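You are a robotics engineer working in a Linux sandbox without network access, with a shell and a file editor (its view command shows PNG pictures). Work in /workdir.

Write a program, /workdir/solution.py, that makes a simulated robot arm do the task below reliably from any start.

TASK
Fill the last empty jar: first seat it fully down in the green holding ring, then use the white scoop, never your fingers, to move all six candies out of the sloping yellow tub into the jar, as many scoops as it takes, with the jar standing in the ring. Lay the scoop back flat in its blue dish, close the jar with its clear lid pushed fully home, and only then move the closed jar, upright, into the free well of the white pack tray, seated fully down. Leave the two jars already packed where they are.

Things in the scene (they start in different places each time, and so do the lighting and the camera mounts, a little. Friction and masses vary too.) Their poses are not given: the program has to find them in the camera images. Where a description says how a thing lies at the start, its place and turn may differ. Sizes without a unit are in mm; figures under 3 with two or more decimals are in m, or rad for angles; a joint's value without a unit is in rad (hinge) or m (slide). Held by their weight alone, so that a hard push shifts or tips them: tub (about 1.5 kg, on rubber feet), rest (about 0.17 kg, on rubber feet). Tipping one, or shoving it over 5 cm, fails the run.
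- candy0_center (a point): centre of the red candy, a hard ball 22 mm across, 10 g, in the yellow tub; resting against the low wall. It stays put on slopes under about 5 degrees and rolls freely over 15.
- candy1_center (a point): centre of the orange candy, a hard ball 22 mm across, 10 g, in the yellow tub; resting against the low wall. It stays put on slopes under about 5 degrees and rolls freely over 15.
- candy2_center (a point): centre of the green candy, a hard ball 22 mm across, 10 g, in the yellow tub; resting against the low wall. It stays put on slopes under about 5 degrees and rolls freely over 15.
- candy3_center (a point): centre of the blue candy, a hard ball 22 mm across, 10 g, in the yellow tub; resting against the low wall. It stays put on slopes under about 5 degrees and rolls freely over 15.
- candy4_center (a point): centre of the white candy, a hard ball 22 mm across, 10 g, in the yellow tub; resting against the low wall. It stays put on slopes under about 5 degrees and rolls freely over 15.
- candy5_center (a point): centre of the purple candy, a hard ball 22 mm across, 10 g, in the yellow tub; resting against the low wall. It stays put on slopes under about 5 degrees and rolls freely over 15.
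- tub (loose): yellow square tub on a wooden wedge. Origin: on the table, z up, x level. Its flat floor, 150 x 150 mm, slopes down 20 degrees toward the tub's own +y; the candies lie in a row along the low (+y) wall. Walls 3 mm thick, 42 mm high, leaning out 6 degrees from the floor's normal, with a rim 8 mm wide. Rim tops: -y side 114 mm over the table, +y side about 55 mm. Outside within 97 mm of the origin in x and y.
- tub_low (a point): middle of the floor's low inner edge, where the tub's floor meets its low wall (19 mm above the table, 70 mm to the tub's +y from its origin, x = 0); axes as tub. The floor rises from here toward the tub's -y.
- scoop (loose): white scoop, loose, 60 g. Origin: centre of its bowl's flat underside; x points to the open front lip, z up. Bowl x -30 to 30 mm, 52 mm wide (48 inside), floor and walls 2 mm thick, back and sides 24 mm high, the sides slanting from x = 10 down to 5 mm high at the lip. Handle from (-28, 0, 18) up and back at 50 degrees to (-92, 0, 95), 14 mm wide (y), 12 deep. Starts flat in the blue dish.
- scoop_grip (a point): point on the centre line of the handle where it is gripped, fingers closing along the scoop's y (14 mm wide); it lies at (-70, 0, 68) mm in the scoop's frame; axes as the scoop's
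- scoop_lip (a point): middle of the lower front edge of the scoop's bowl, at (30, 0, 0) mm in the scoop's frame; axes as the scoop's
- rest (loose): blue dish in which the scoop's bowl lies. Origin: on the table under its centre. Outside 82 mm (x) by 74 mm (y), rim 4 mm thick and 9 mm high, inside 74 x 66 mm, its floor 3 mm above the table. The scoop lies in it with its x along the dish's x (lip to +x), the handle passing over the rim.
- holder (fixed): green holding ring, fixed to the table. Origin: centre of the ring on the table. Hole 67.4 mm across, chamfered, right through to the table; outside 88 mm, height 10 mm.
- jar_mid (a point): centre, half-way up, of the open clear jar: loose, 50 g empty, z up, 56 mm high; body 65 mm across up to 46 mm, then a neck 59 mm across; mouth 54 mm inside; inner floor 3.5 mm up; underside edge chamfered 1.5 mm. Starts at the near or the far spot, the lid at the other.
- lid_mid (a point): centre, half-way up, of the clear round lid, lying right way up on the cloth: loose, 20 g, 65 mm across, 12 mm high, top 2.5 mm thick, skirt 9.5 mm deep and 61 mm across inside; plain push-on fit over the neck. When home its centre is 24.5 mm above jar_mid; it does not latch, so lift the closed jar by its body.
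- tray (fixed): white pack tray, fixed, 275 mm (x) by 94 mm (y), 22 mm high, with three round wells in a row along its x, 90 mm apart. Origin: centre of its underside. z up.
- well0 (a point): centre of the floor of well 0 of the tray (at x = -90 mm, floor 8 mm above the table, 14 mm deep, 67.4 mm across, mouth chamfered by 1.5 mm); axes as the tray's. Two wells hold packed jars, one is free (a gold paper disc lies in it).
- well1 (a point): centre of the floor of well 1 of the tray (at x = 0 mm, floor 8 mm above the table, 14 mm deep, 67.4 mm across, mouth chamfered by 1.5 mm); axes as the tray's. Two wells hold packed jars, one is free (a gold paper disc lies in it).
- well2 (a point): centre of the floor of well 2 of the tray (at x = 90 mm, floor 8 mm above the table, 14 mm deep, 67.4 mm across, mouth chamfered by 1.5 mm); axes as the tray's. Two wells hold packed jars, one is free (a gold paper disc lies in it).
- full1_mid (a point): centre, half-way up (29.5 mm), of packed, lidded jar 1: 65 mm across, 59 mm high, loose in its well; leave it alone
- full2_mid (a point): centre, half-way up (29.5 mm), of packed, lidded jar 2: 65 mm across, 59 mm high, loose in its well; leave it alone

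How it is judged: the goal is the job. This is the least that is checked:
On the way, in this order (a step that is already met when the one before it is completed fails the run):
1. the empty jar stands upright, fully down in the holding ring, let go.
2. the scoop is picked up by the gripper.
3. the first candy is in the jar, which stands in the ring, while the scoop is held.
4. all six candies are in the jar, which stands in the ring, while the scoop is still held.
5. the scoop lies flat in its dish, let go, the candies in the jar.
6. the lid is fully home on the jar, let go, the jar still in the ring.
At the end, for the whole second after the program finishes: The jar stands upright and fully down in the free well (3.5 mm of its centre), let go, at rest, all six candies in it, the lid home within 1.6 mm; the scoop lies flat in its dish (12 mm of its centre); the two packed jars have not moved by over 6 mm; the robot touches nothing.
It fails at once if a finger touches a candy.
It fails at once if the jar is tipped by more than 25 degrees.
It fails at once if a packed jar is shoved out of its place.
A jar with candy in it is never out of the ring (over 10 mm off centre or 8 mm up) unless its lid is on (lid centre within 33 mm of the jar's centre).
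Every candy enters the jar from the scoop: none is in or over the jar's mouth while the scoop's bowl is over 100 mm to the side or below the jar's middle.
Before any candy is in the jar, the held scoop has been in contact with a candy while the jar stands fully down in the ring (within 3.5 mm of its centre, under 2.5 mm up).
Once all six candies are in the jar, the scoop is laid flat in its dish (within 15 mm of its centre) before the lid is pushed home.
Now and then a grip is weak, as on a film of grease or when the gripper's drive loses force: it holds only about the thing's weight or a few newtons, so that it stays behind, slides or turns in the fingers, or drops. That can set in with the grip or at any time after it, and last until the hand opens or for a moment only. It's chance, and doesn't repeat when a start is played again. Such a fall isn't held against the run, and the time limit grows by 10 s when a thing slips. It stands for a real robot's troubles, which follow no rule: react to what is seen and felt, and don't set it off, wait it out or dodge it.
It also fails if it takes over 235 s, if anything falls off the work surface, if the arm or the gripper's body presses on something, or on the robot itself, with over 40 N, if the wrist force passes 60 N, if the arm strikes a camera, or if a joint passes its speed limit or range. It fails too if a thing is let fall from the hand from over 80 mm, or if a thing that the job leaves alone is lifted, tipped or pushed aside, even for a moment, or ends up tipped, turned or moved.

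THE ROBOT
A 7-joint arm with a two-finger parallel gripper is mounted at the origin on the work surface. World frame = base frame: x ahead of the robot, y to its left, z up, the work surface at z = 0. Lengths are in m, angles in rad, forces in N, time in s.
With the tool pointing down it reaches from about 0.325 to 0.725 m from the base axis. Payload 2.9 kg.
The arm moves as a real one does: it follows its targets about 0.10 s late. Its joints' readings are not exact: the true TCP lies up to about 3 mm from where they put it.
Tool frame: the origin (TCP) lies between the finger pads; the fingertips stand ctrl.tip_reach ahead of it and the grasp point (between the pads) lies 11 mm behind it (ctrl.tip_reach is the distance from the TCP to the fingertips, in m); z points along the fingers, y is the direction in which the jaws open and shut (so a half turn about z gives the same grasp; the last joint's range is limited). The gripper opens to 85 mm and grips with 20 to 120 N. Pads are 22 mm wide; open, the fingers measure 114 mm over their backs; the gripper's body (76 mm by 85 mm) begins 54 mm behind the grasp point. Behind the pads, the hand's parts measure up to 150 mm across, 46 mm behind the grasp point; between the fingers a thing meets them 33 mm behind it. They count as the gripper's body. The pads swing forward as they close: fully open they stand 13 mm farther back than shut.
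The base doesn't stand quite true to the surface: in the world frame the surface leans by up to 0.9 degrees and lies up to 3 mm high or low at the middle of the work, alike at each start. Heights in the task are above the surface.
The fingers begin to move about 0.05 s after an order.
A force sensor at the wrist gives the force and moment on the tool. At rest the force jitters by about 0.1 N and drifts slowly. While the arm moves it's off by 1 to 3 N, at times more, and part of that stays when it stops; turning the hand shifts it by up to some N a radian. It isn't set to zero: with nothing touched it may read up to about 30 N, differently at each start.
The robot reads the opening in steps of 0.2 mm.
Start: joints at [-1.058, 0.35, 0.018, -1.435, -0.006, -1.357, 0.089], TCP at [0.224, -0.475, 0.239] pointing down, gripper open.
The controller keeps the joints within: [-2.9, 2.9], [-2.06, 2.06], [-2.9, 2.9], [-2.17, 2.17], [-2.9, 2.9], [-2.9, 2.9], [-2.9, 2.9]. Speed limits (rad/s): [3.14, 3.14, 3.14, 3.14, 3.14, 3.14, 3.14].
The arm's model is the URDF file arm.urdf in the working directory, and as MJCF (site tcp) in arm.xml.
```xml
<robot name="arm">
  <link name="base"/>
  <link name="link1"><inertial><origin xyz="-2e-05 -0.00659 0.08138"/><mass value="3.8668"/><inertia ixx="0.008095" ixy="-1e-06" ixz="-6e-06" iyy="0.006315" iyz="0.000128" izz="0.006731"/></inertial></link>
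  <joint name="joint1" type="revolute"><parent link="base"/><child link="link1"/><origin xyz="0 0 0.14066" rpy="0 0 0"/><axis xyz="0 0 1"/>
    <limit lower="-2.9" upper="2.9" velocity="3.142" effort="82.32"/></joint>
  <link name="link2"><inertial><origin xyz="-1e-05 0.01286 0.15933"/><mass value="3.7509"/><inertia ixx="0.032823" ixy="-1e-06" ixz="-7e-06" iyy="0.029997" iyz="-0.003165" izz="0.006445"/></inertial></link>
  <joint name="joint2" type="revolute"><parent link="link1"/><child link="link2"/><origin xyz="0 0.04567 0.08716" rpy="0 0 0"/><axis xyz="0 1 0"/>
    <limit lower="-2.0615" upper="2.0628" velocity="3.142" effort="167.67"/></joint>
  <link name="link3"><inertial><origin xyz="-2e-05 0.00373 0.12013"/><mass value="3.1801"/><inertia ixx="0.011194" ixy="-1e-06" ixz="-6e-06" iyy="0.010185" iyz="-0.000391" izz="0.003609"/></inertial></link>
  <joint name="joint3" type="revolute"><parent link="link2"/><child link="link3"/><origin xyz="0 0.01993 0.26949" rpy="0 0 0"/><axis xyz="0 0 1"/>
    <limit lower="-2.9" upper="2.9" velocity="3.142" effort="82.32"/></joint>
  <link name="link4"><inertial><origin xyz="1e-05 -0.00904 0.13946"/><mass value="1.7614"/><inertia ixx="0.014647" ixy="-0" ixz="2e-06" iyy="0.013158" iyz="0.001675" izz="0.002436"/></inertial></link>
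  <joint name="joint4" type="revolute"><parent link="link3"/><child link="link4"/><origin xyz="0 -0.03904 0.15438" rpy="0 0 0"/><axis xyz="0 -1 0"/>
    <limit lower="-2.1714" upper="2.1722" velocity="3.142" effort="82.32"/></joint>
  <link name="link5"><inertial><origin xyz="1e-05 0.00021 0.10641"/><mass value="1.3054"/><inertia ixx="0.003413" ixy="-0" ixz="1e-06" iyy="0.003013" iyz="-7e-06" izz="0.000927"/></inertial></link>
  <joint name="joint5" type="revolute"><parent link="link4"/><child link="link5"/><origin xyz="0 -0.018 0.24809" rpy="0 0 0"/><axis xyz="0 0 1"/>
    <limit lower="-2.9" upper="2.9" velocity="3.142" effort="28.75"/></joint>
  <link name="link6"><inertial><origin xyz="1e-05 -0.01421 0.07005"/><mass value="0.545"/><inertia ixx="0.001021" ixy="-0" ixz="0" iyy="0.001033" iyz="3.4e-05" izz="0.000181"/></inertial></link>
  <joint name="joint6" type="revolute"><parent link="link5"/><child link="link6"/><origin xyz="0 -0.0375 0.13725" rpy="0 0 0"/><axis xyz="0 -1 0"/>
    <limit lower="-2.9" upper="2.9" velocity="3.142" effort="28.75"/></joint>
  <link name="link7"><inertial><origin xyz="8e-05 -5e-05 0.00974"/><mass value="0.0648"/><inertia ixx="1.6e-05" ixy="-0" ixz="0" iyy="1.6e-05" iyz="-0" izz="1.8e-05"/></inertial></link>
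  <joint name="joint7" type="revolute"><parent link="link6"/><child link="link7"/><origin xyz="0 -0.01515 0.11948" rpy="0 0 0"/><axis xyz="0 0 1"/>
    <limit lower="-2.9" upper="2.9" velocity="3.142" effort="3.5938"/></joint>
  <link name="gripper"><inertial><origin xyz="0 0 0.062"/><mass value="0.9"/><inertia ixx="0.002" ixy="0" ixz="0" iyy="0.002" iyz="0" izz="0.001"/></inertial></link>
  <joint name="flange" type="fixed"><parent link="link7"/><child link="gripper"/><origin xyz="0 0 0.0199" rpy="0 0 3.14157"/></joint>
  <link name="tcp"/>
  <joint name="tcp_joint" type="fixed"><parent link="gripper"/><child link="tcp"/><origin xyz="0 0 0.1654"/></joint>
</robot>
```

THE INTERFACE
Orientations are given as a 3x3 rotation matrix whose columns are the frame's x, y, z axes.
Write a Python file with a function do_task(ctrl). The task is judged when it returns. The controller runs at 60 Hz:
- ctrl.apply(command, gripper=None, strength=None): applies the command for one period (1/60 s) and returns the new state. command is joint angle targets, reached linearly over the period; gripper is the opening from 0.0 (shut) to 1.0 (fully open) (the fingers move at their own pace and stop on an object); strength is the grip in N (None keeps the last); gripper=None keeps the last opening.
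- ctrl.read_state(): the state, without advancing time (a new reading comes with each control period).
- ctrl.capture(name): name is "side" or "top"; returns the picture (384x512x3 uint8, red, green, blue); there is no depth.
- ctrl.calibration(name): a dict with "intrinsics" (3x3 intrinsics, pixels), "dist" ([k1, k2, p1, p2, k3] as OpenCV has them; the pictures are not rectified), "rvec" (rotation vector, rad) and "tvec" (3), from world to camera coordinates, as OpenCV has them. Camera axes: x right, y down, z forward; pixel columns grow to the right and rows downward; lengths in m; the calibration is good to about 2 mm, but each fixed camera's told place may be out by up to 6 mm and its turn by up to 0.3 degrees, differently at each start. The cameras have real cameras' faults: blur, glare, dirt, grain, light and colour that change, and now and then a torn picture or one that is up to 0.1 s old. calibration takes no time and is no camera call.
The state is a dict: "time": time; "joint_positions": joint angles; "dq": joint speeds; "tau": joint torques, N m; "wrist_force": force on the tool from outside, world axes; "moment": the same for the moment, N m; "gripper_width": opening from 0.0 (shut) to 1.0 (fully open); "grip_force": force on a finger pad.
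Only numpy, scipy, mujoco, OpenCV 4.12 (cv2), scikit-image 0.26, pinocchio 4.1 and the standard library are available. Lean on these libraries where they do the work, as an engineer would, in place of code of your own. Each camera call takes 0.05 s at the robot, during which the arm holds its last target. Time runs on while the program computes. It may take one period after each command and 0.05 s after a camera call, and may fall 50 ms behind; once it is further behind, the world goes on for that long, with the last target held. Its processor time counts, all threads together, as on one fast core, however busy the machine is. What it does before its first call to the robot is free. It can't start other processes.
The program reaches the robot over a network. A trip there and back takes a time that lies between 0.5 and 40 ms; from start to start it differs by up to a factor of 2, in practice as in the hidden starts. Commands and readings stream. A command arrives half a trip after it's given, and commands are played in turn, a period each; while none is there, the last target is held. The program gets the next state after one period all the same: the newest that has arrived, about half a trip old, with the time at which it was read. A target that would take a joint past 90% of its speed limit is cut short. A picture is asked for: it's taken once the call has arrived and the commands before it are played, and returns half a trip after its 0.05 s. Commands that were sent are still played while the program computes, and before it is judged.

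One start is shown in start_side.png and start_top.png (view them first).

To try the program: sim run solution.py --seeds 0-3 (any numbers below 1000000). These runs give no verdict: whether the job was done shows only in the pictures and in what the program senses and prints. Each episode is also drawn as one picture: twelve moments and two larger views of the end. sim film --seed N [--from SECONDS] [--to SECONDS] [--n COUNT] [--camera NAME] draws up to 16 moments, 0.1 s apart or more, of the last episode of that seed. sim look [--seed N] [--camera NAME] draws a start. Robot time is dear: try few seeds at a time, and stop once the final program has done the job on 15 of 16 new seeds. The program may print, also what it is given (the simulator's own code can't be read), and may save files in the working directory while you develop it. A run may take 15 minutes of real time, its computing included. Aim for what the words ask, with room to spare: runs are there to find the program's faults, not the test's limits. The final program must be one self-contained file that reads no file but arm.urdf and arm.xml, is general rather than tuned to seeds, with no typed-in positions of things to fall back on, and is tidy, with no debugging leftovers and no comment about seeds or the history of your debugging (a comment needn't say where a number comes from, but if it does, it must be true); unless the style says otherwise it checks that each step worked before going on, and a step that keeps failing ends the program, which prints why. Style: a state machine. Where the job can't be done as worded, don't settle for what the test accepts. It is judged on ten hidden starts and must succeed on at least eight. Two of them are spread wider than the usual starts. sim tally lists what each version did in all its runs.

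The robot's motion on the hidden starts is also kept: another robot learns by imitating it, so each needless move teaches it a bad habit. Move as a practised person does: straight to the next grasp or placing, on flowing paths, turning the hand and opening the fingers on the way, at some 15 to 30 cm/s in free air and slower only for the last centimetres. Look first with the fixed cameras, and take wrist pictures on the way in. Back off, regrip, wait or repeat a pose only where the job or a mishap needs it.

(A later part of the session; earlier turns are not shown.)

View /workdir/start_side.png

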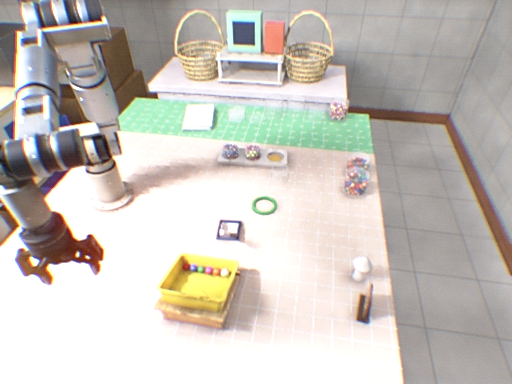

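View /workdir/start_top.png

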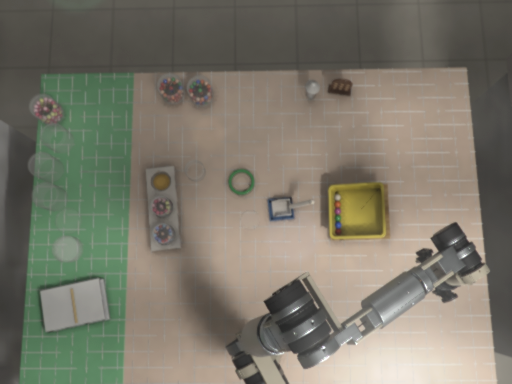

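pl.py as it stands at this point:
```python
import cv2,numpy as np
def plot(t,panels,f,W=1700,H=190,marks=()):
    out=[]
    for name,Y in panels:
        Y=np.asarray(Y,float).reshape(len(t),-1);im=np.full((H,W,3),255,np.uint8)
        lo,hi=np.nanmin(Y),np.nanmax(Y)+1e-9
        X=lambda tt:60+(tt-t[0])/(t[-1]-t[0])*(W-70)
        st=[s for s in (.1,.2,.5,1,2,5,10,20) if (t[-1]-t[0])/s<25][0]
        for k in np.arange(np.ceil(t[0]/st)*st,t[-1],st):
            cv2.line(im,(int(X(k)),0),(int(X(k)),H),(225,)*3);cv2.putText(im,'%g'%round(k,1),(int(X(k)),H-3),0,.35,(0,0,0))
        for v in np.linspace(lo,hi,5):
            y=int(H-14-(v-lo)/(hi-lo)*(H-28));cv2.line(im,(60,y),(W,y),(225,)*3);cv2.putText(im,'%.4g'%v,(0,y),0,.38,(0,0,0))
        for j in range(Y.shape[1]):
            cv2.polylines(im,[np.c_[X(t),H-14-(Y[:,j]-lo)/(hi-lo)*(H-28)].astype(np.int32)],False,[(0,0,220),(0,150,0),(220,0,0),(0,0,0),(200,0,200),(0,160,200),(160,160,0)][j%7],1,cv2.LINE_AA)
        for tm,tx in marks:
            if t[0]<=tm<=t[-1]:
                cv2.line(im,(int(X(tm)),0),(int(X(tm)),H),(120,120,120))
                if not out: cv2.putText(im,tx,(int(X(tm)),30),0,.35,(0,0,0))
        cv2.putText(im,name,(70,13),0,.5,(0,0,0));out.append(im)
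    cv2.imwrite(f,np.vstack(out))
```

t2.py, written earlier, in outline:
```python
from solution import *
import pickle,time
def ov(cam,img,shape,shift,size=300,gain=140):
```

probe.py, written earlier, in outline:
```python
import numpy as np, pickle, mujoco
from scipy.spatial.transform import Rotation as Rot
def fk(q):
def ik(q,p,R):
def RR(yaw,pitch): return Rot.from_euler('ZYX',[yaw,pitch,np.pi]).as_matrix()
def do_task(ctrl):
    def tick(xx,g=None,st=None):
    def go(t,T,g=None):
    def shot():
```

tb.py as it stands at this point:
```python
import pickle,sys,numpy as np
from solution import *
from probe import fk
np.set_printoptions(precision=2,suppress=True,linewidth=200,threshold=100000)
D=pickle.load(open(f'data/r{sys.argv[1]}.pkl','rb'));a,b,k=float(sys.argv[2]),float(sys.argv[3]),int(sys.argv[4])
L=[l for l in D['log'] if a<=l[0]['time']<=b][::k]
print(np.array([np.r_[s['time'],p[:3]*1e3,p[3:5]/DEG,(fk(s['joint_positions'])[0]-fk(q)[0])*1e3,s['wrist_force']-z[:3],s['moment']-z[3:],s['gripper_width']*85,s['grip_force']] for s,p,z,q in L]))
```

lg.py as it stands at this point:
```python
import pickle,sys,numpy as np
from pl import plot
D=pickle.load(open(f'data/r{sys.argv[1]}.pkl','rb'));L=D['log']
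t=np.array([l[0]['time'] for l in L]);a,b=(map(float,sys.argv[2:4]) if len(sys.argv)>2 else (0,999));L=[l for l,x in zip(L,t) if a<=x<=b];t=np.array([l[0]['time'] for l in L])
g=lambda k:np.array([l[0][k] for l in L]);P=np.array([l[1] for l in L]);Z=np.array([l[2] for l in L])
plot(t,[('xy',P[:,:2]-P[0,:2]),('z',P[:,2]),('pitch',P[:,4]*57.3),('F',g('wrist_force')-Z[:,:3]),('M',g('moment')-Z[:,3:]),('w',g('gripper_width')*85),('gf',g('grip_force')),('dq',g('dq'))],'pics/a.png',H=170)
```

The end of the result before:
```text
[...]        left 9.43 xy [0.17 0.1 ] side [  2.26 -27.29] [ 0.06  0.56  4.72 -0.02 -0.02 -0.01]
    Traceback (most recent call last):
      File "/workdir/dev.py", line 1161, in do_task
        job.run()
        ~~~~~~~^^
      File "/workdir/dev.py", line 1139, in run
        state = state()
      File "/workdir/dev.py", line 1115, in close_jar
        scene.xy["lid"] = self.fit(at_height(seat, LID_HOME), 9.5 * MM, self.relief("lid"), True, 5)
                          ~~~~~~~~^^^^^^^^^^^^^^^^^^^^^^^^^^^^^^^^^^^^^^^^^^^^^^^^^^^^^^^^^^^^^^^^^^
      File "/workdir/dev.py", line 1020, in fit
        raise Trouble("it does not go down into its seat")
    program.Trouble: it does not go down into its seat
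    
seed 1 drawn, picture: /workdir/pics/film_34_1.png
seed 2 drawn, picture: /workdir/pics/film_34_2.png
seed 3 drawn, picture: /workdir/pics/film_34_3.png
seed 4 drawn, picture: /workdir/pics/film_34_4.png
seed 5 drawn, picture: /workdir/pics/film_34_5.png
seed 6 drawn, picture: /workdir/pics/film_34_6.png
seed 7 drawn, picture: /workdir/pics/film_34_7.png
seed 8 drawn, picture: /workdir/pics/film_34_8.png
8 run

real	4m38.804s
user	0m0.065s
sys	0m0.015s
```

```bash
cd /workdir; cat > lg2.py <<'E'
import pickle,sys,numpy as np,cv2
from pl import plot
cols=[]
for spec in sys.argv[1:]:
    n,a,b=spec.split(':');D=pickle.load(open(f'data/r{n}.pkl','rb'));L=[l for l in D['log'] if float(a)<=l[0]['time']<=float(b)];t=np.array([l[0]['time'] for l in L])
    g=lambda k:np.array([l[0][k] for l in L]);P=np.array([l[1] for l in L]);Z=np.array([l[2] for l in L]);w=g('gripper_width')*85;m=np.median(w)
    plot(t,[(n+' z',P[:,2]),('F',g('wrist_force')-Z[:,:3]),('M',g('moment')-Z[:,3:]),('w',w.clip(m-4,m+4)),('gf',g('grip_force'))],'pics/a.png',H=130,W=640);cols.append(cv2.imread('pics/a.png'))
cols+=[cols[0]*0]*(-len(cols)%3)
cv2.imwrite('pics/a.png',np.vstack([np.hstack(cols[i:i+3]) for i in range(0,len(cols),3)]))
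E
python3 lg2.py 2:4.8:9 5:4.8:9 6:4.4:10 7:45:47 3:47.6:54 8:9.5:45
cat > shots.py <<'E'
from t2 import *
import sys
ims=[]
for spec in sys.argv[1:]:
    n,thing,*k=spec.split(':');D=pickle.load(open(f'data/r{n}.pkl','rb'));k=int(k[0]) if k else -1
    for name in ('side','top'):
        c=Camera(D['cal'][name],.005*(name=='side'));c.tweak=D['scene']['tweak'][name];_,s,I=[s for s in D['shots'] if s[0]==name][k];I=c.develop([I])
        o=c.project([*D['scene']['xy'][thing],.04])[0].astype(int)-40
        im=(cv2.resize(window(I,o,(80,80)),(400,400),interpolation=cv2.INTER_CUBIC)[...,::-1]*180).clip(0,255).astype(np.uint8);cv2.putText(im,spec+' %.1f'%s['time'],(4,16),0,.6,(0,0,255),2);ims.append(im)
sheet(ims,4)
E
python3 shots.py 2:ring 5:ring 6:ring 7:lid 3:well 8:ring
```

View /workdir/pics/a.png

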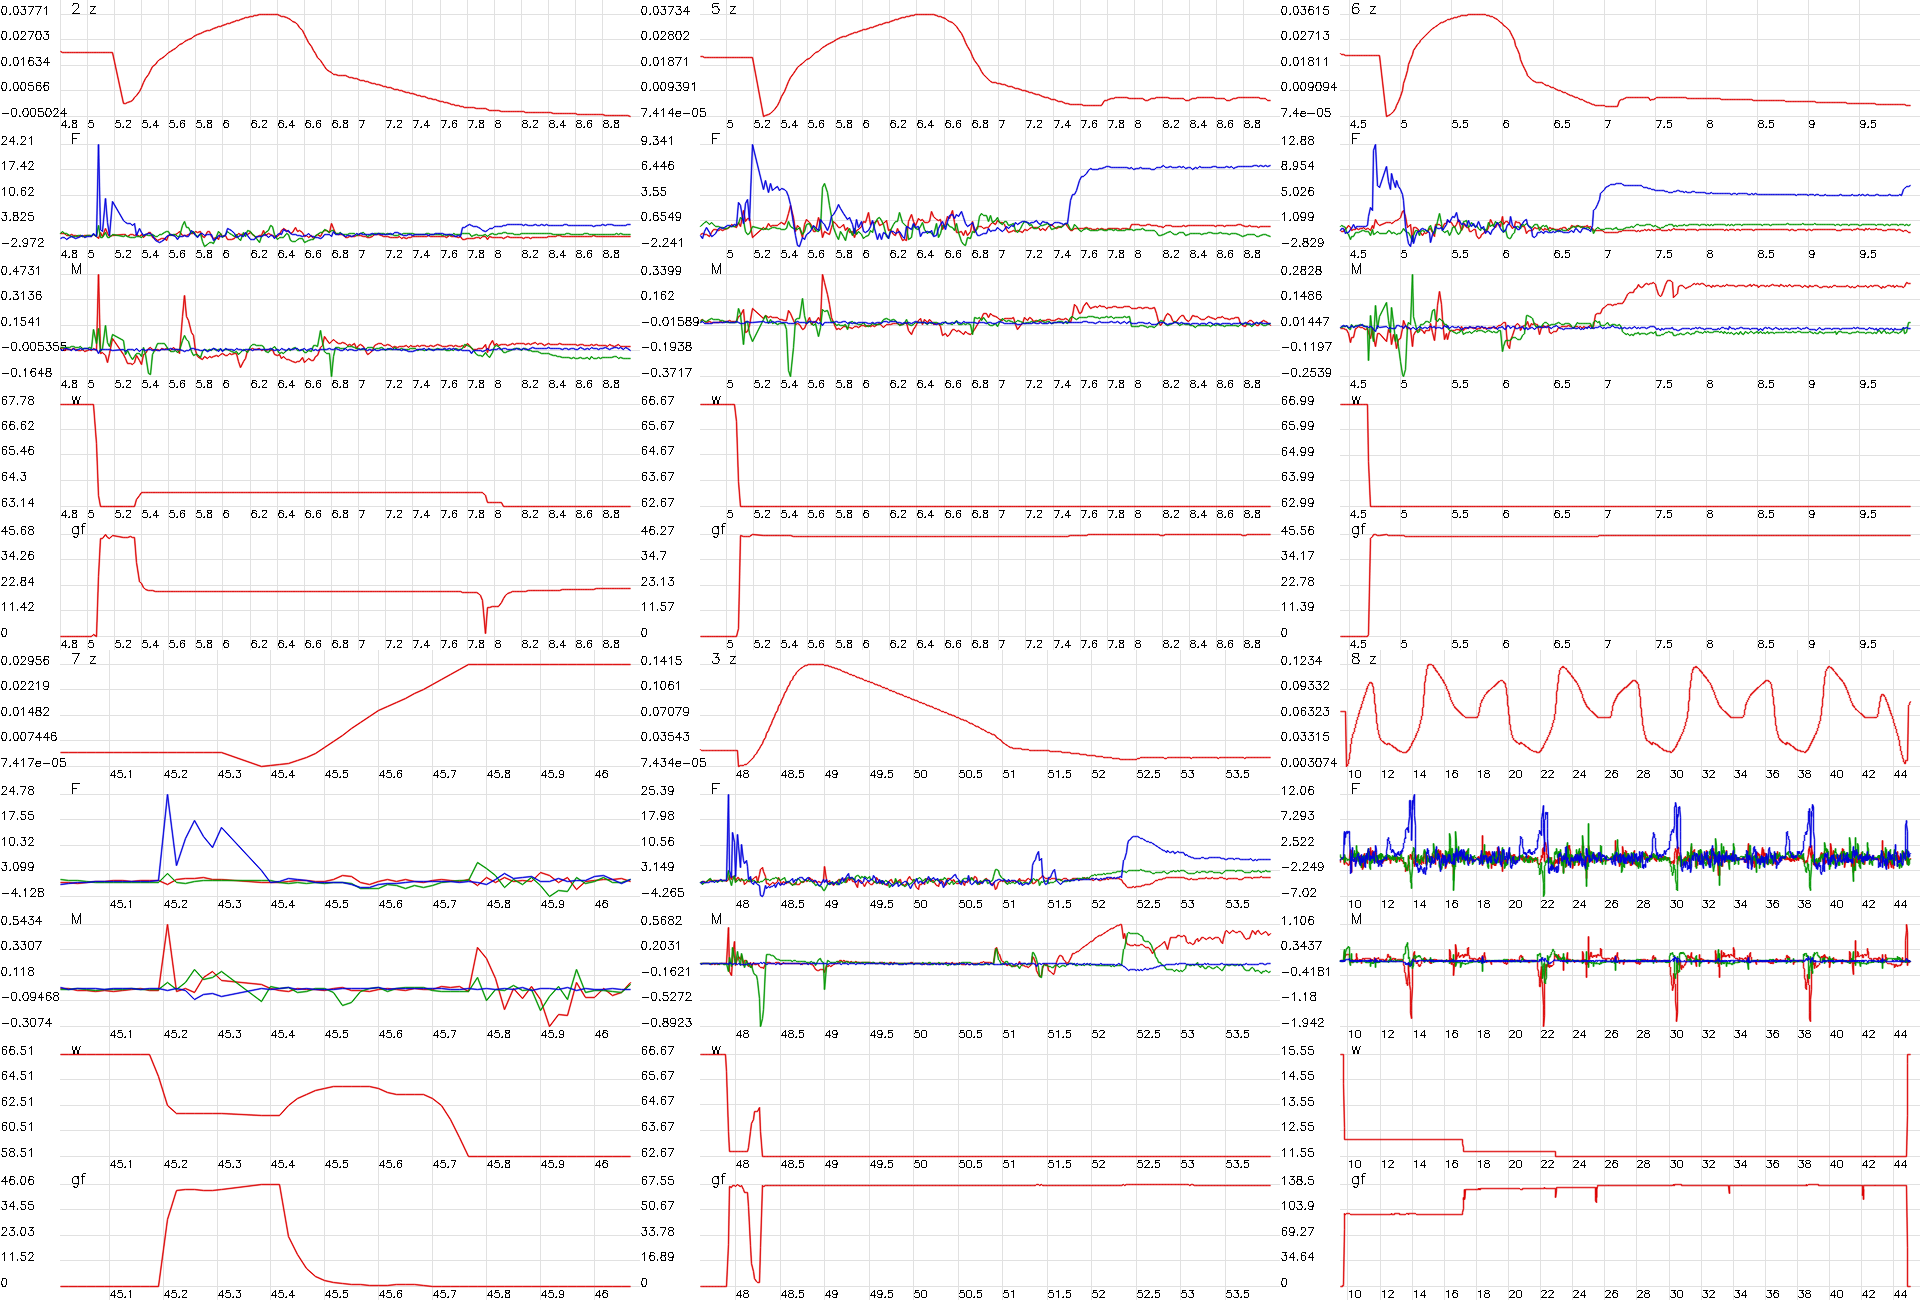

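```bash
cd /workdir; cat > tr.py <<'E'
import pickle,sys,numpy as np
from pl import plot
from probe import fk
D=pickle.load(open(f'data/r{sys.argv[1]}.pkl','rb'));L=[l for l in D['log'] if float(sys.argv[2])<=l[0]['time']<=float(sys.argv[3])]
t=np.array([l[0]['time'] for l in L]);g=lambda k:np.array([l[0][k] for l in L]);P=np.array([l[1] for l in L]);Z=np.array([l[2] for l in L]);Q=np.array([l[3] for l in L]);q=g('joint_positions')
n=np.arange(len(t))
lag=[min(np.arange(3,12,.1),key=lambda d:np.std(np.interp(n-d,n,Q[:,j])-q[:,j])) for j in range(7)];print(np.round(lag,1))
Qd=np.stack([np.interp(n-np.median(lag),n,Q[:,j]) for j in range(7)],1)
tip=lambda q:(lambda p,R:p+R@[-.1,0,.064])(*fk(q))
plot(t,[('z',P[:,2]),('pitch',P[:,4]*57.3),('F',g('wrist_force')-Z[:,:3]),('qerr mrad',(q-Qd)*1e3),('lip err',[(tip(a)-tip(b))*1e3 for a,b in zip(q,Qd)]),('dQ',np.gradient(Q,axis=0)*60)],'pics/a.png',H=200)
E
python3 tr.py 8 34 45;  python3 tb.py 8 44.2 44.9 3
```

View /workdir/pics/a.png

View /workdir/pics/b.png

```text
[6.8 7.1 7.7 6.9 7.  6.8 6.4]
[[  44.2   510.53  -45.47   41.56   87.77    0.73   14.26    7.19   11.95    0.71   -0.83   -0.51   -0.16    0.06   -0.     11.55  136.95]
 [  44.25  506.9   -46.89   38.62   88.18    0.19    9.66    4.38   10.61   -1.02   -1.01   -0.6    -0.13    0.14    0.01   11.55  136.93]
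 [  44.3   505.58  -47.4    34.72   88.33    0.      5.76    1.25   10.21    0.48   -1.27   -0.56   -0.14    0.05   -0.     11.55  136.92]
 [  44.35  505.58  -47.4    29.45   88.33    0.      2.48   -1.57   11.61    0.2    -0.91   -0.4    -0.13    0.06    0.     11.55  136.91]
 [  44.4   505.58  -47.4    24.64   88.33    0.      1.33   -3.26   13.82    0.4    -0.77   -0.18   -0.11    0.06   -0.     11.55  136.9 ]
 [  44.45  505.58  -47.4    20.59   88.33    0.      1.73   -3.27   14.17   -0.17   -1.42    0.31   -0.11   -0.02   -0.01   11.55  136.9 ]
 [  44.5   505.58  -47.4    16.59   88.33    0.      1.92   -1.04   12.92   -0.8    -1.49   -0.98   -0.1     0.03   -0.     11.55  136.91]
 [  44.55  505.58  -47.4    12.59   88.33    0.      2.45    1.74   11.87    1.3     0.01   -1.33   -0.02   -0.01   -0.     11.55  136.89]
 [  44.6   505.58  -47.4     9.03   88.33    0.      2.69    3.61   10.79    1.01    0.59    0.48   -0.01   -0.     -0.     11.55  136.89]
 [  44.65  505.58  -47.4     7.     88.33    0.      2.75    4.95    8.25    0.71    0.73    0.36   -0.02   -0.01   -0.02   11.55  136.89]
 [  44.7   505.58  -47.4     6.1    88.33    0.      2.52    5.74    5.19    0.72    0.97   -0.28    0.05   -0.02   -0.     11.55  136.9 ]
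 [  44.75  506.42  -42.      9.61   88.33    0.      1.37   -0.36   -0.51   -0.25    0.38    6.17    0.61   -0.06   -0.     11.55  137.01]
 [  44.8   506.42  -42.      9.61   88.33    0.      1.18   -0.98   -1.26   -0.25    1.66    6.44    1.11   -0.02    0.08   11.55  136.8 ]
 [  44.85  506.42  -42.      9.61   88.33    0.      1.08   -1.69   -1.29   -0.38   -0.09    1.19   -0.01   -0.01    0.01   17.41    0.  ]
 [  44.9   503.45 -143.9    73.83  -91.67    0.      0.63   -2.34   -1.74   -0.76    0.57    0.58    0.01    0.01   -0.     24.85    0.  ]]
```

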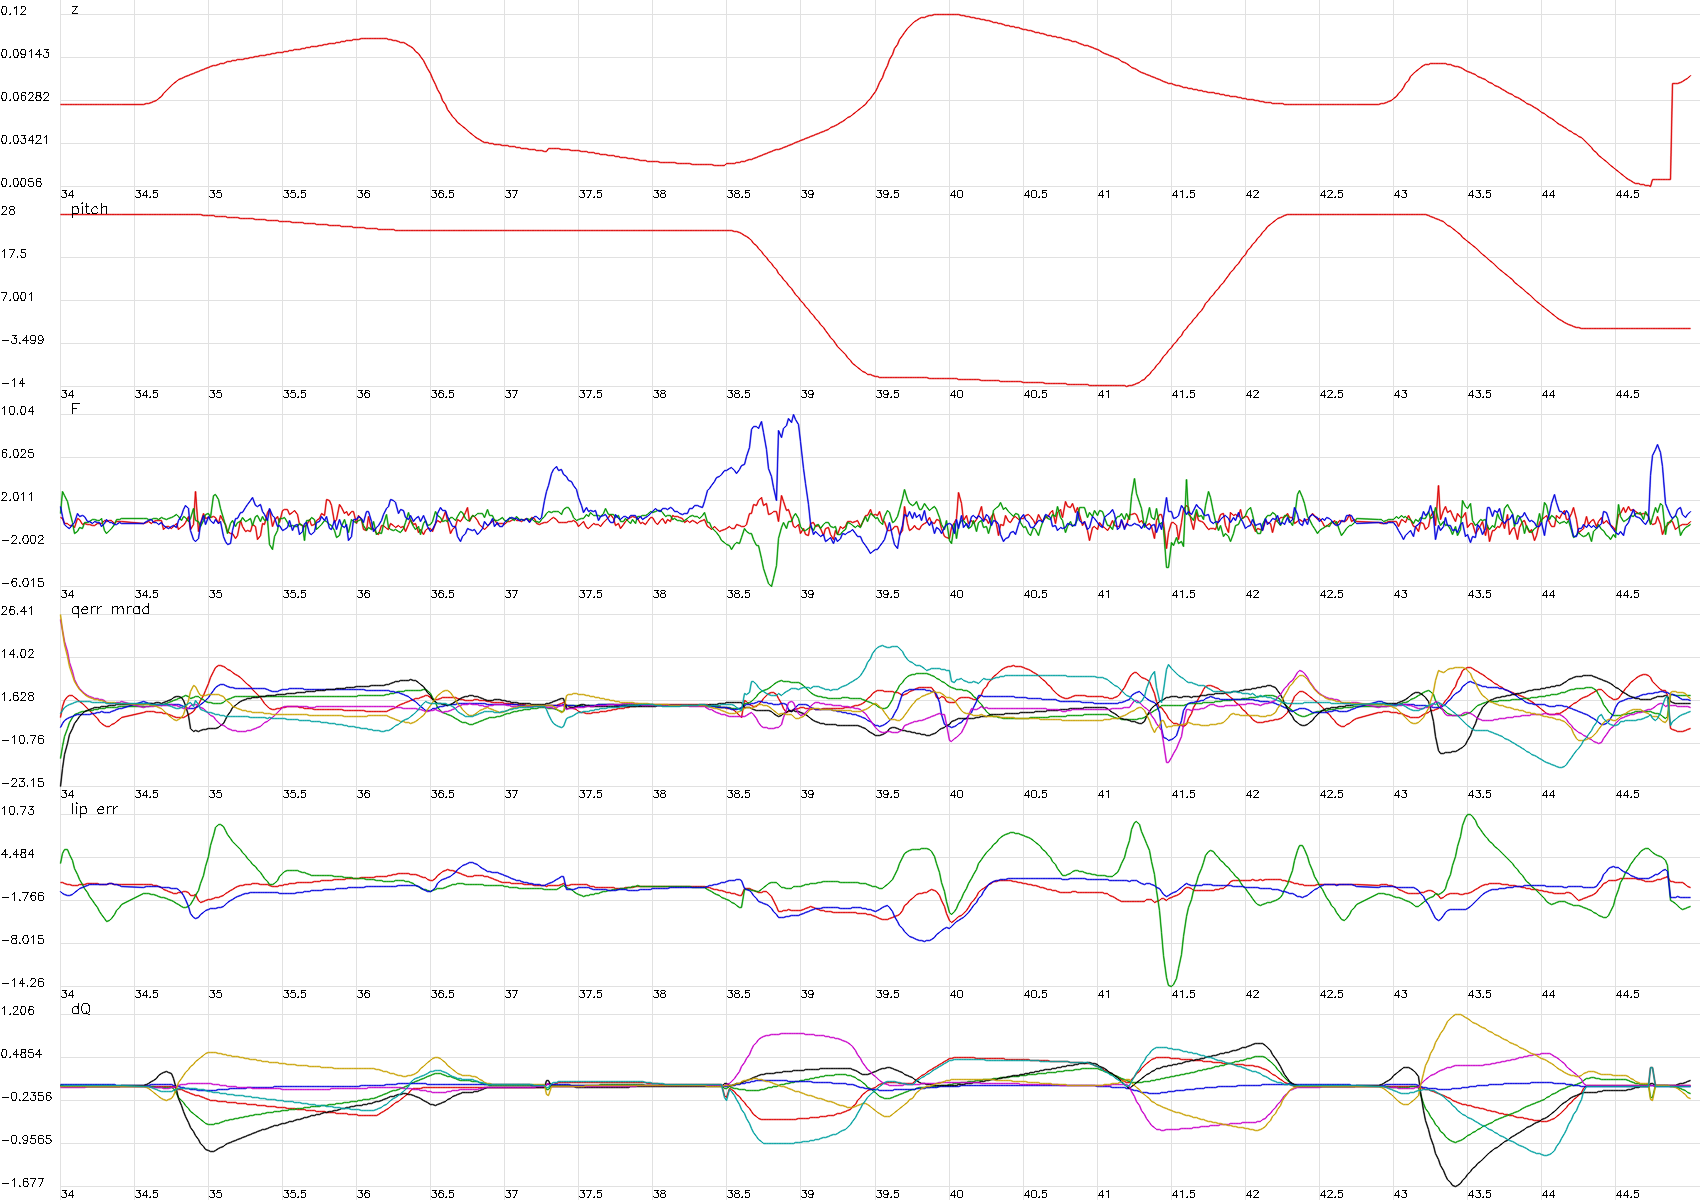

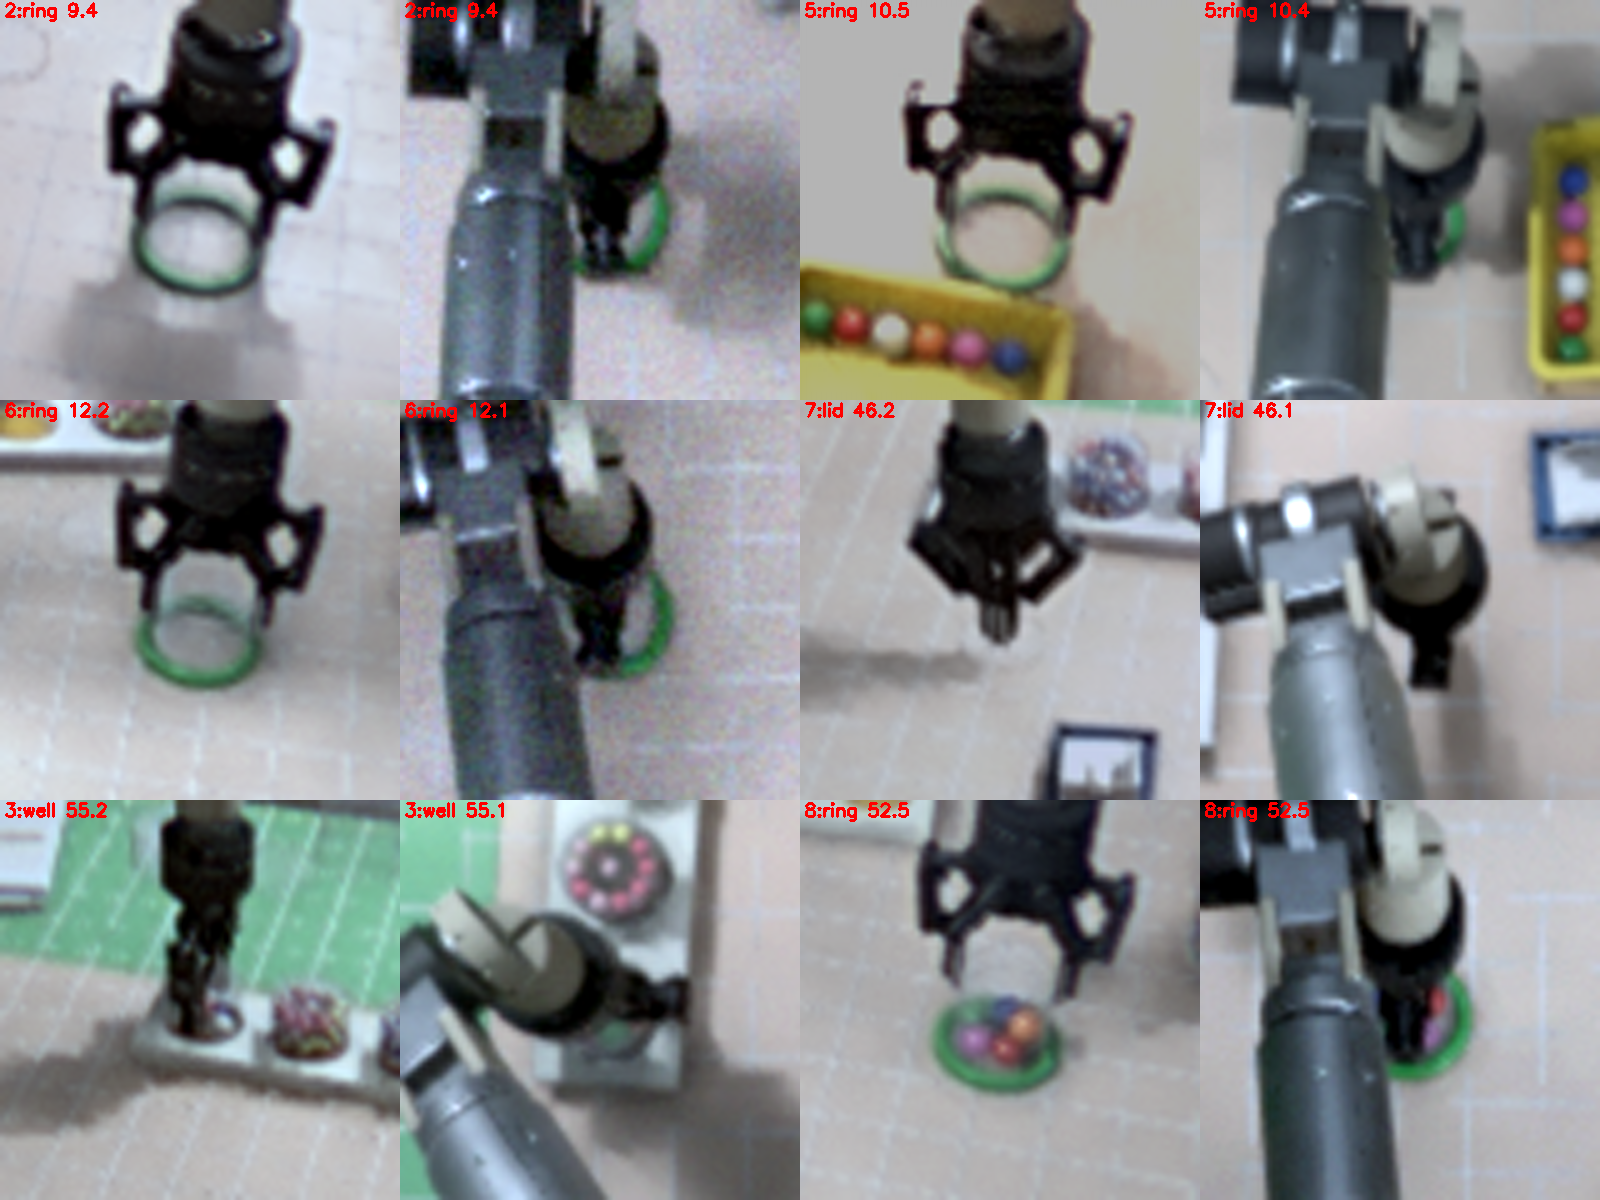

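```bash
cd /workdir; cat > ident.py <<'E'
import pickle,numpy as np,mujoco
from scipy.ndimage import gaussian_filter1d as gf
from probe import m,d
np.set_printoptions(precision=4,suppress=True,linewidth=200)
for n in (0,1,3,7,8):
    L=pickle.load(open(f'data/r{n}.pkl','rb'))['log'];t=np.array([l[0]['time'] for l in L]);g=lambda k:np.array([l[0][k] for l in L])
    Q=np.array([l[3] for l in L]);q=g('joint_positions');F=g('wrist_force')-np.array([l[2] for l in L])[:,:3]
    bad=(np.gradient(t)>.024)|(np.linalg.norm(gf(F,3,axis=0),axis=1)>2);ok=gf(bad*1.,8)<.002
    S=2.;qs=gf(q,S,axis=0);Qs=gf(Q,S,axis=0);D=lambda x:np.gradient(x,axis=0)*60;v=D(qs);a=D(v);T=[];M=np.zeros((7,7))
    m.opt.gravity[:]=0
    for i in range(len(t)):
        d.qpos[:]=qs[i];d.qvel[:]=v[i];d.qacc[:]=a[i];mujoco.mj_inverse(m,d);T.append(d.qfrc_inverse.copy())
    T=np.array(T);print(n,ok.mean())
    for j in range(7):
        y=(np.roll(Qs[:,j],6)-qs[:,j])[ok];A=np.c_[v[:,j],T[:,j],a[:,j],np.tanh(v[:,j]/.01),D(T)[:,j]][ok]
        c=np.linalg.lstsq(A,y,rcond=None)[0];r=lambda k:np.std(y-A[:,:k]@np.linalg.lstsq(A[:,:k],y,rcond=None)[0])*1e3
        print('  ',j,c*1e3,np.round([r(k) for k in range(1,6)],2))
E
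python3 ident.py
```

```text
0 0.5449080622347949
   0 [19.1332 -1.3013  4.8784 -3.2867  0.1098] [106.46 106.45 106.44 106.44 106.42]
   1 [ 4.3268  0.8959 -1.3008  4.0833  0.0001] [13.18 13.18 13.17 13.02 13.02]
   2 [15.8554  0.9104  1.6753  1.6301  0.0255] [2.41 2.27 2.25 2.13 2.12]
   3 [10.1968  3.2013 -3.469   3.1687 -0.0033] [4.55 4.44 4.16 3.74 3.74]
   4 [ 9.6257  6.7514 -2.6818  2.5939  0.2676] [3.41 3.33 3.02 2.56 2.53]
   5 [ 9.8571 11.6216 -1.7149  1.7336 -0.5287] [15.51 15.5  15.41 15.41 15.4 ]
   6 [  -4.2712 1902.5221   -7.1657    4.3966  132.2933] [43.14 43.12 43.09 43.02 42.92]
1 0.5229328165374677
   0 [26.0713 -0.3913  2.0042 -2.9445  0.1928] [118.14 118.14 118.14 118.14 118.11]
   1 [16.262   1.3054 -3.7349  3.4487 -0.0067] [11.74 11.67 11.66 11.48 11.48]
   2 [19.5343  1.209  -1.6104  2.3655  0.0256] [2.74 2.71 2.67 2.21 2.21]
   3 [16.4305  1.2978 -2.0143  3.6997  0.0448] [6.7  6.11 5.69 5.13 5.12]
   4 [13.698   3.515  -2.0565  4.6128  0.3415] [3.83 3.83 3.51 2.31 2.29]
   5 [15.5294  9.2425 -1.8161  2.1904 -0.4735] [16.08 16.07 15.86 15.84 15.84]
   6 [   8.6167 3377.6844  -10.8265    3.7189   61.5724] [43.39 43.4  43.36 43.3  43.25]
3 0.4889029803424223
   0 [21.0453  0.8066 -0.0746 -4.7059  0.1125] [112.45 112.44 112.44 112.43 112.42]
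   1 [16.2314  1.7081 -5.3764  2.469   0.0187] [16.34 16.32 16.29 16.24 16.24]
   2 [-0.6809  1.7186  0.2199  1.9631  0.0102] [2.79 2.57 2.57 2.38 2.38]
   3 [ 8.2319  1.8585 -2.5236  3.2817  0.0864] [12.08 12.01 11.87 11.66 11.65]
   4 [ 8.6898  3.5271 -1.9838  3.338   0.0687] [3.12 3.12 2.53 1.84 1.84]
   5 [ 7.7309  3.7052 -2.4733  2.049  -0.9956] [27.51 27.49 27.38 27.39 27.37]
   6 [  -2.7271 1588.2892   -5.4885    4.7219   18.9879] [43.93 43.92 43.89 43.82 43.81]
7 0.5786067757898744
   0 [-3.0319  0.8501 -0.414   2.3346 -0.0329] [2.94 2.76 2.75 2.65 2.62]
   1 [ 3.9416 -0.1952 -0.7861  1.5342 -0.0005] [3.15 2.86 2.86 2.76 2.76]
   2 [-1.3746  1.9182 -0.944   1.2889 -0.004 ] [1.91 1.69 1.67 1.58 1.57]
   3 [-1.8706  1.9139 -2.6409  3.4498 -0.0153] [4.11 3.48 3.03 2.26 2.26]
   4 [ 1.898   7.1375 -1.871   2.5443  0.0111] [3.39 3.38 2.72 2.02 2.02]
   5 [-0.6415 12.5619 -1.9035  1.6109 -0.331 ] [3.03 2.94 2.11 2.03 2.01]
   6 [  -2.8944 1369.3157   -4.9002   -0.6839   -4.6429] [3.88 3.83 3.74 3.73 3.72]
8 0.4846179292093946
   0 [11.7544  0.9414  0.1903  0.164   0.0589] [75.86 75.84 75.84 75.84 75.83]
   1 [ 4.0683  2.0931 -4.7163  5.5171 -0.0069] [36.4  36.4  36.39 36.3  36.3 ]
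   2 [-11.1313   0.9981   1.0043   2.7543  -0.0167] [3.08 2.89 2.88 2.63 2.62]
   3 [10.6815 -0.9431 -1.6358  1.6968 -0.242 ] [30.65 30.56 30.53 30.52 30.49]
   4 [11.2392 10.5423 -1.842   2.0715  0.0756] [3.5  3.39 3.19 2.86 2.86]
   5 [ 7.9668 12.7524 -2.0034  2.6457 -0.2383] [6.63 6.6  6.13 6.12 6.12]
   6 [ -14.8958 3920.1363  -10.849     9.0408  130.7666] [102.53 102.51 102.46 102.28 102.2 ]
```

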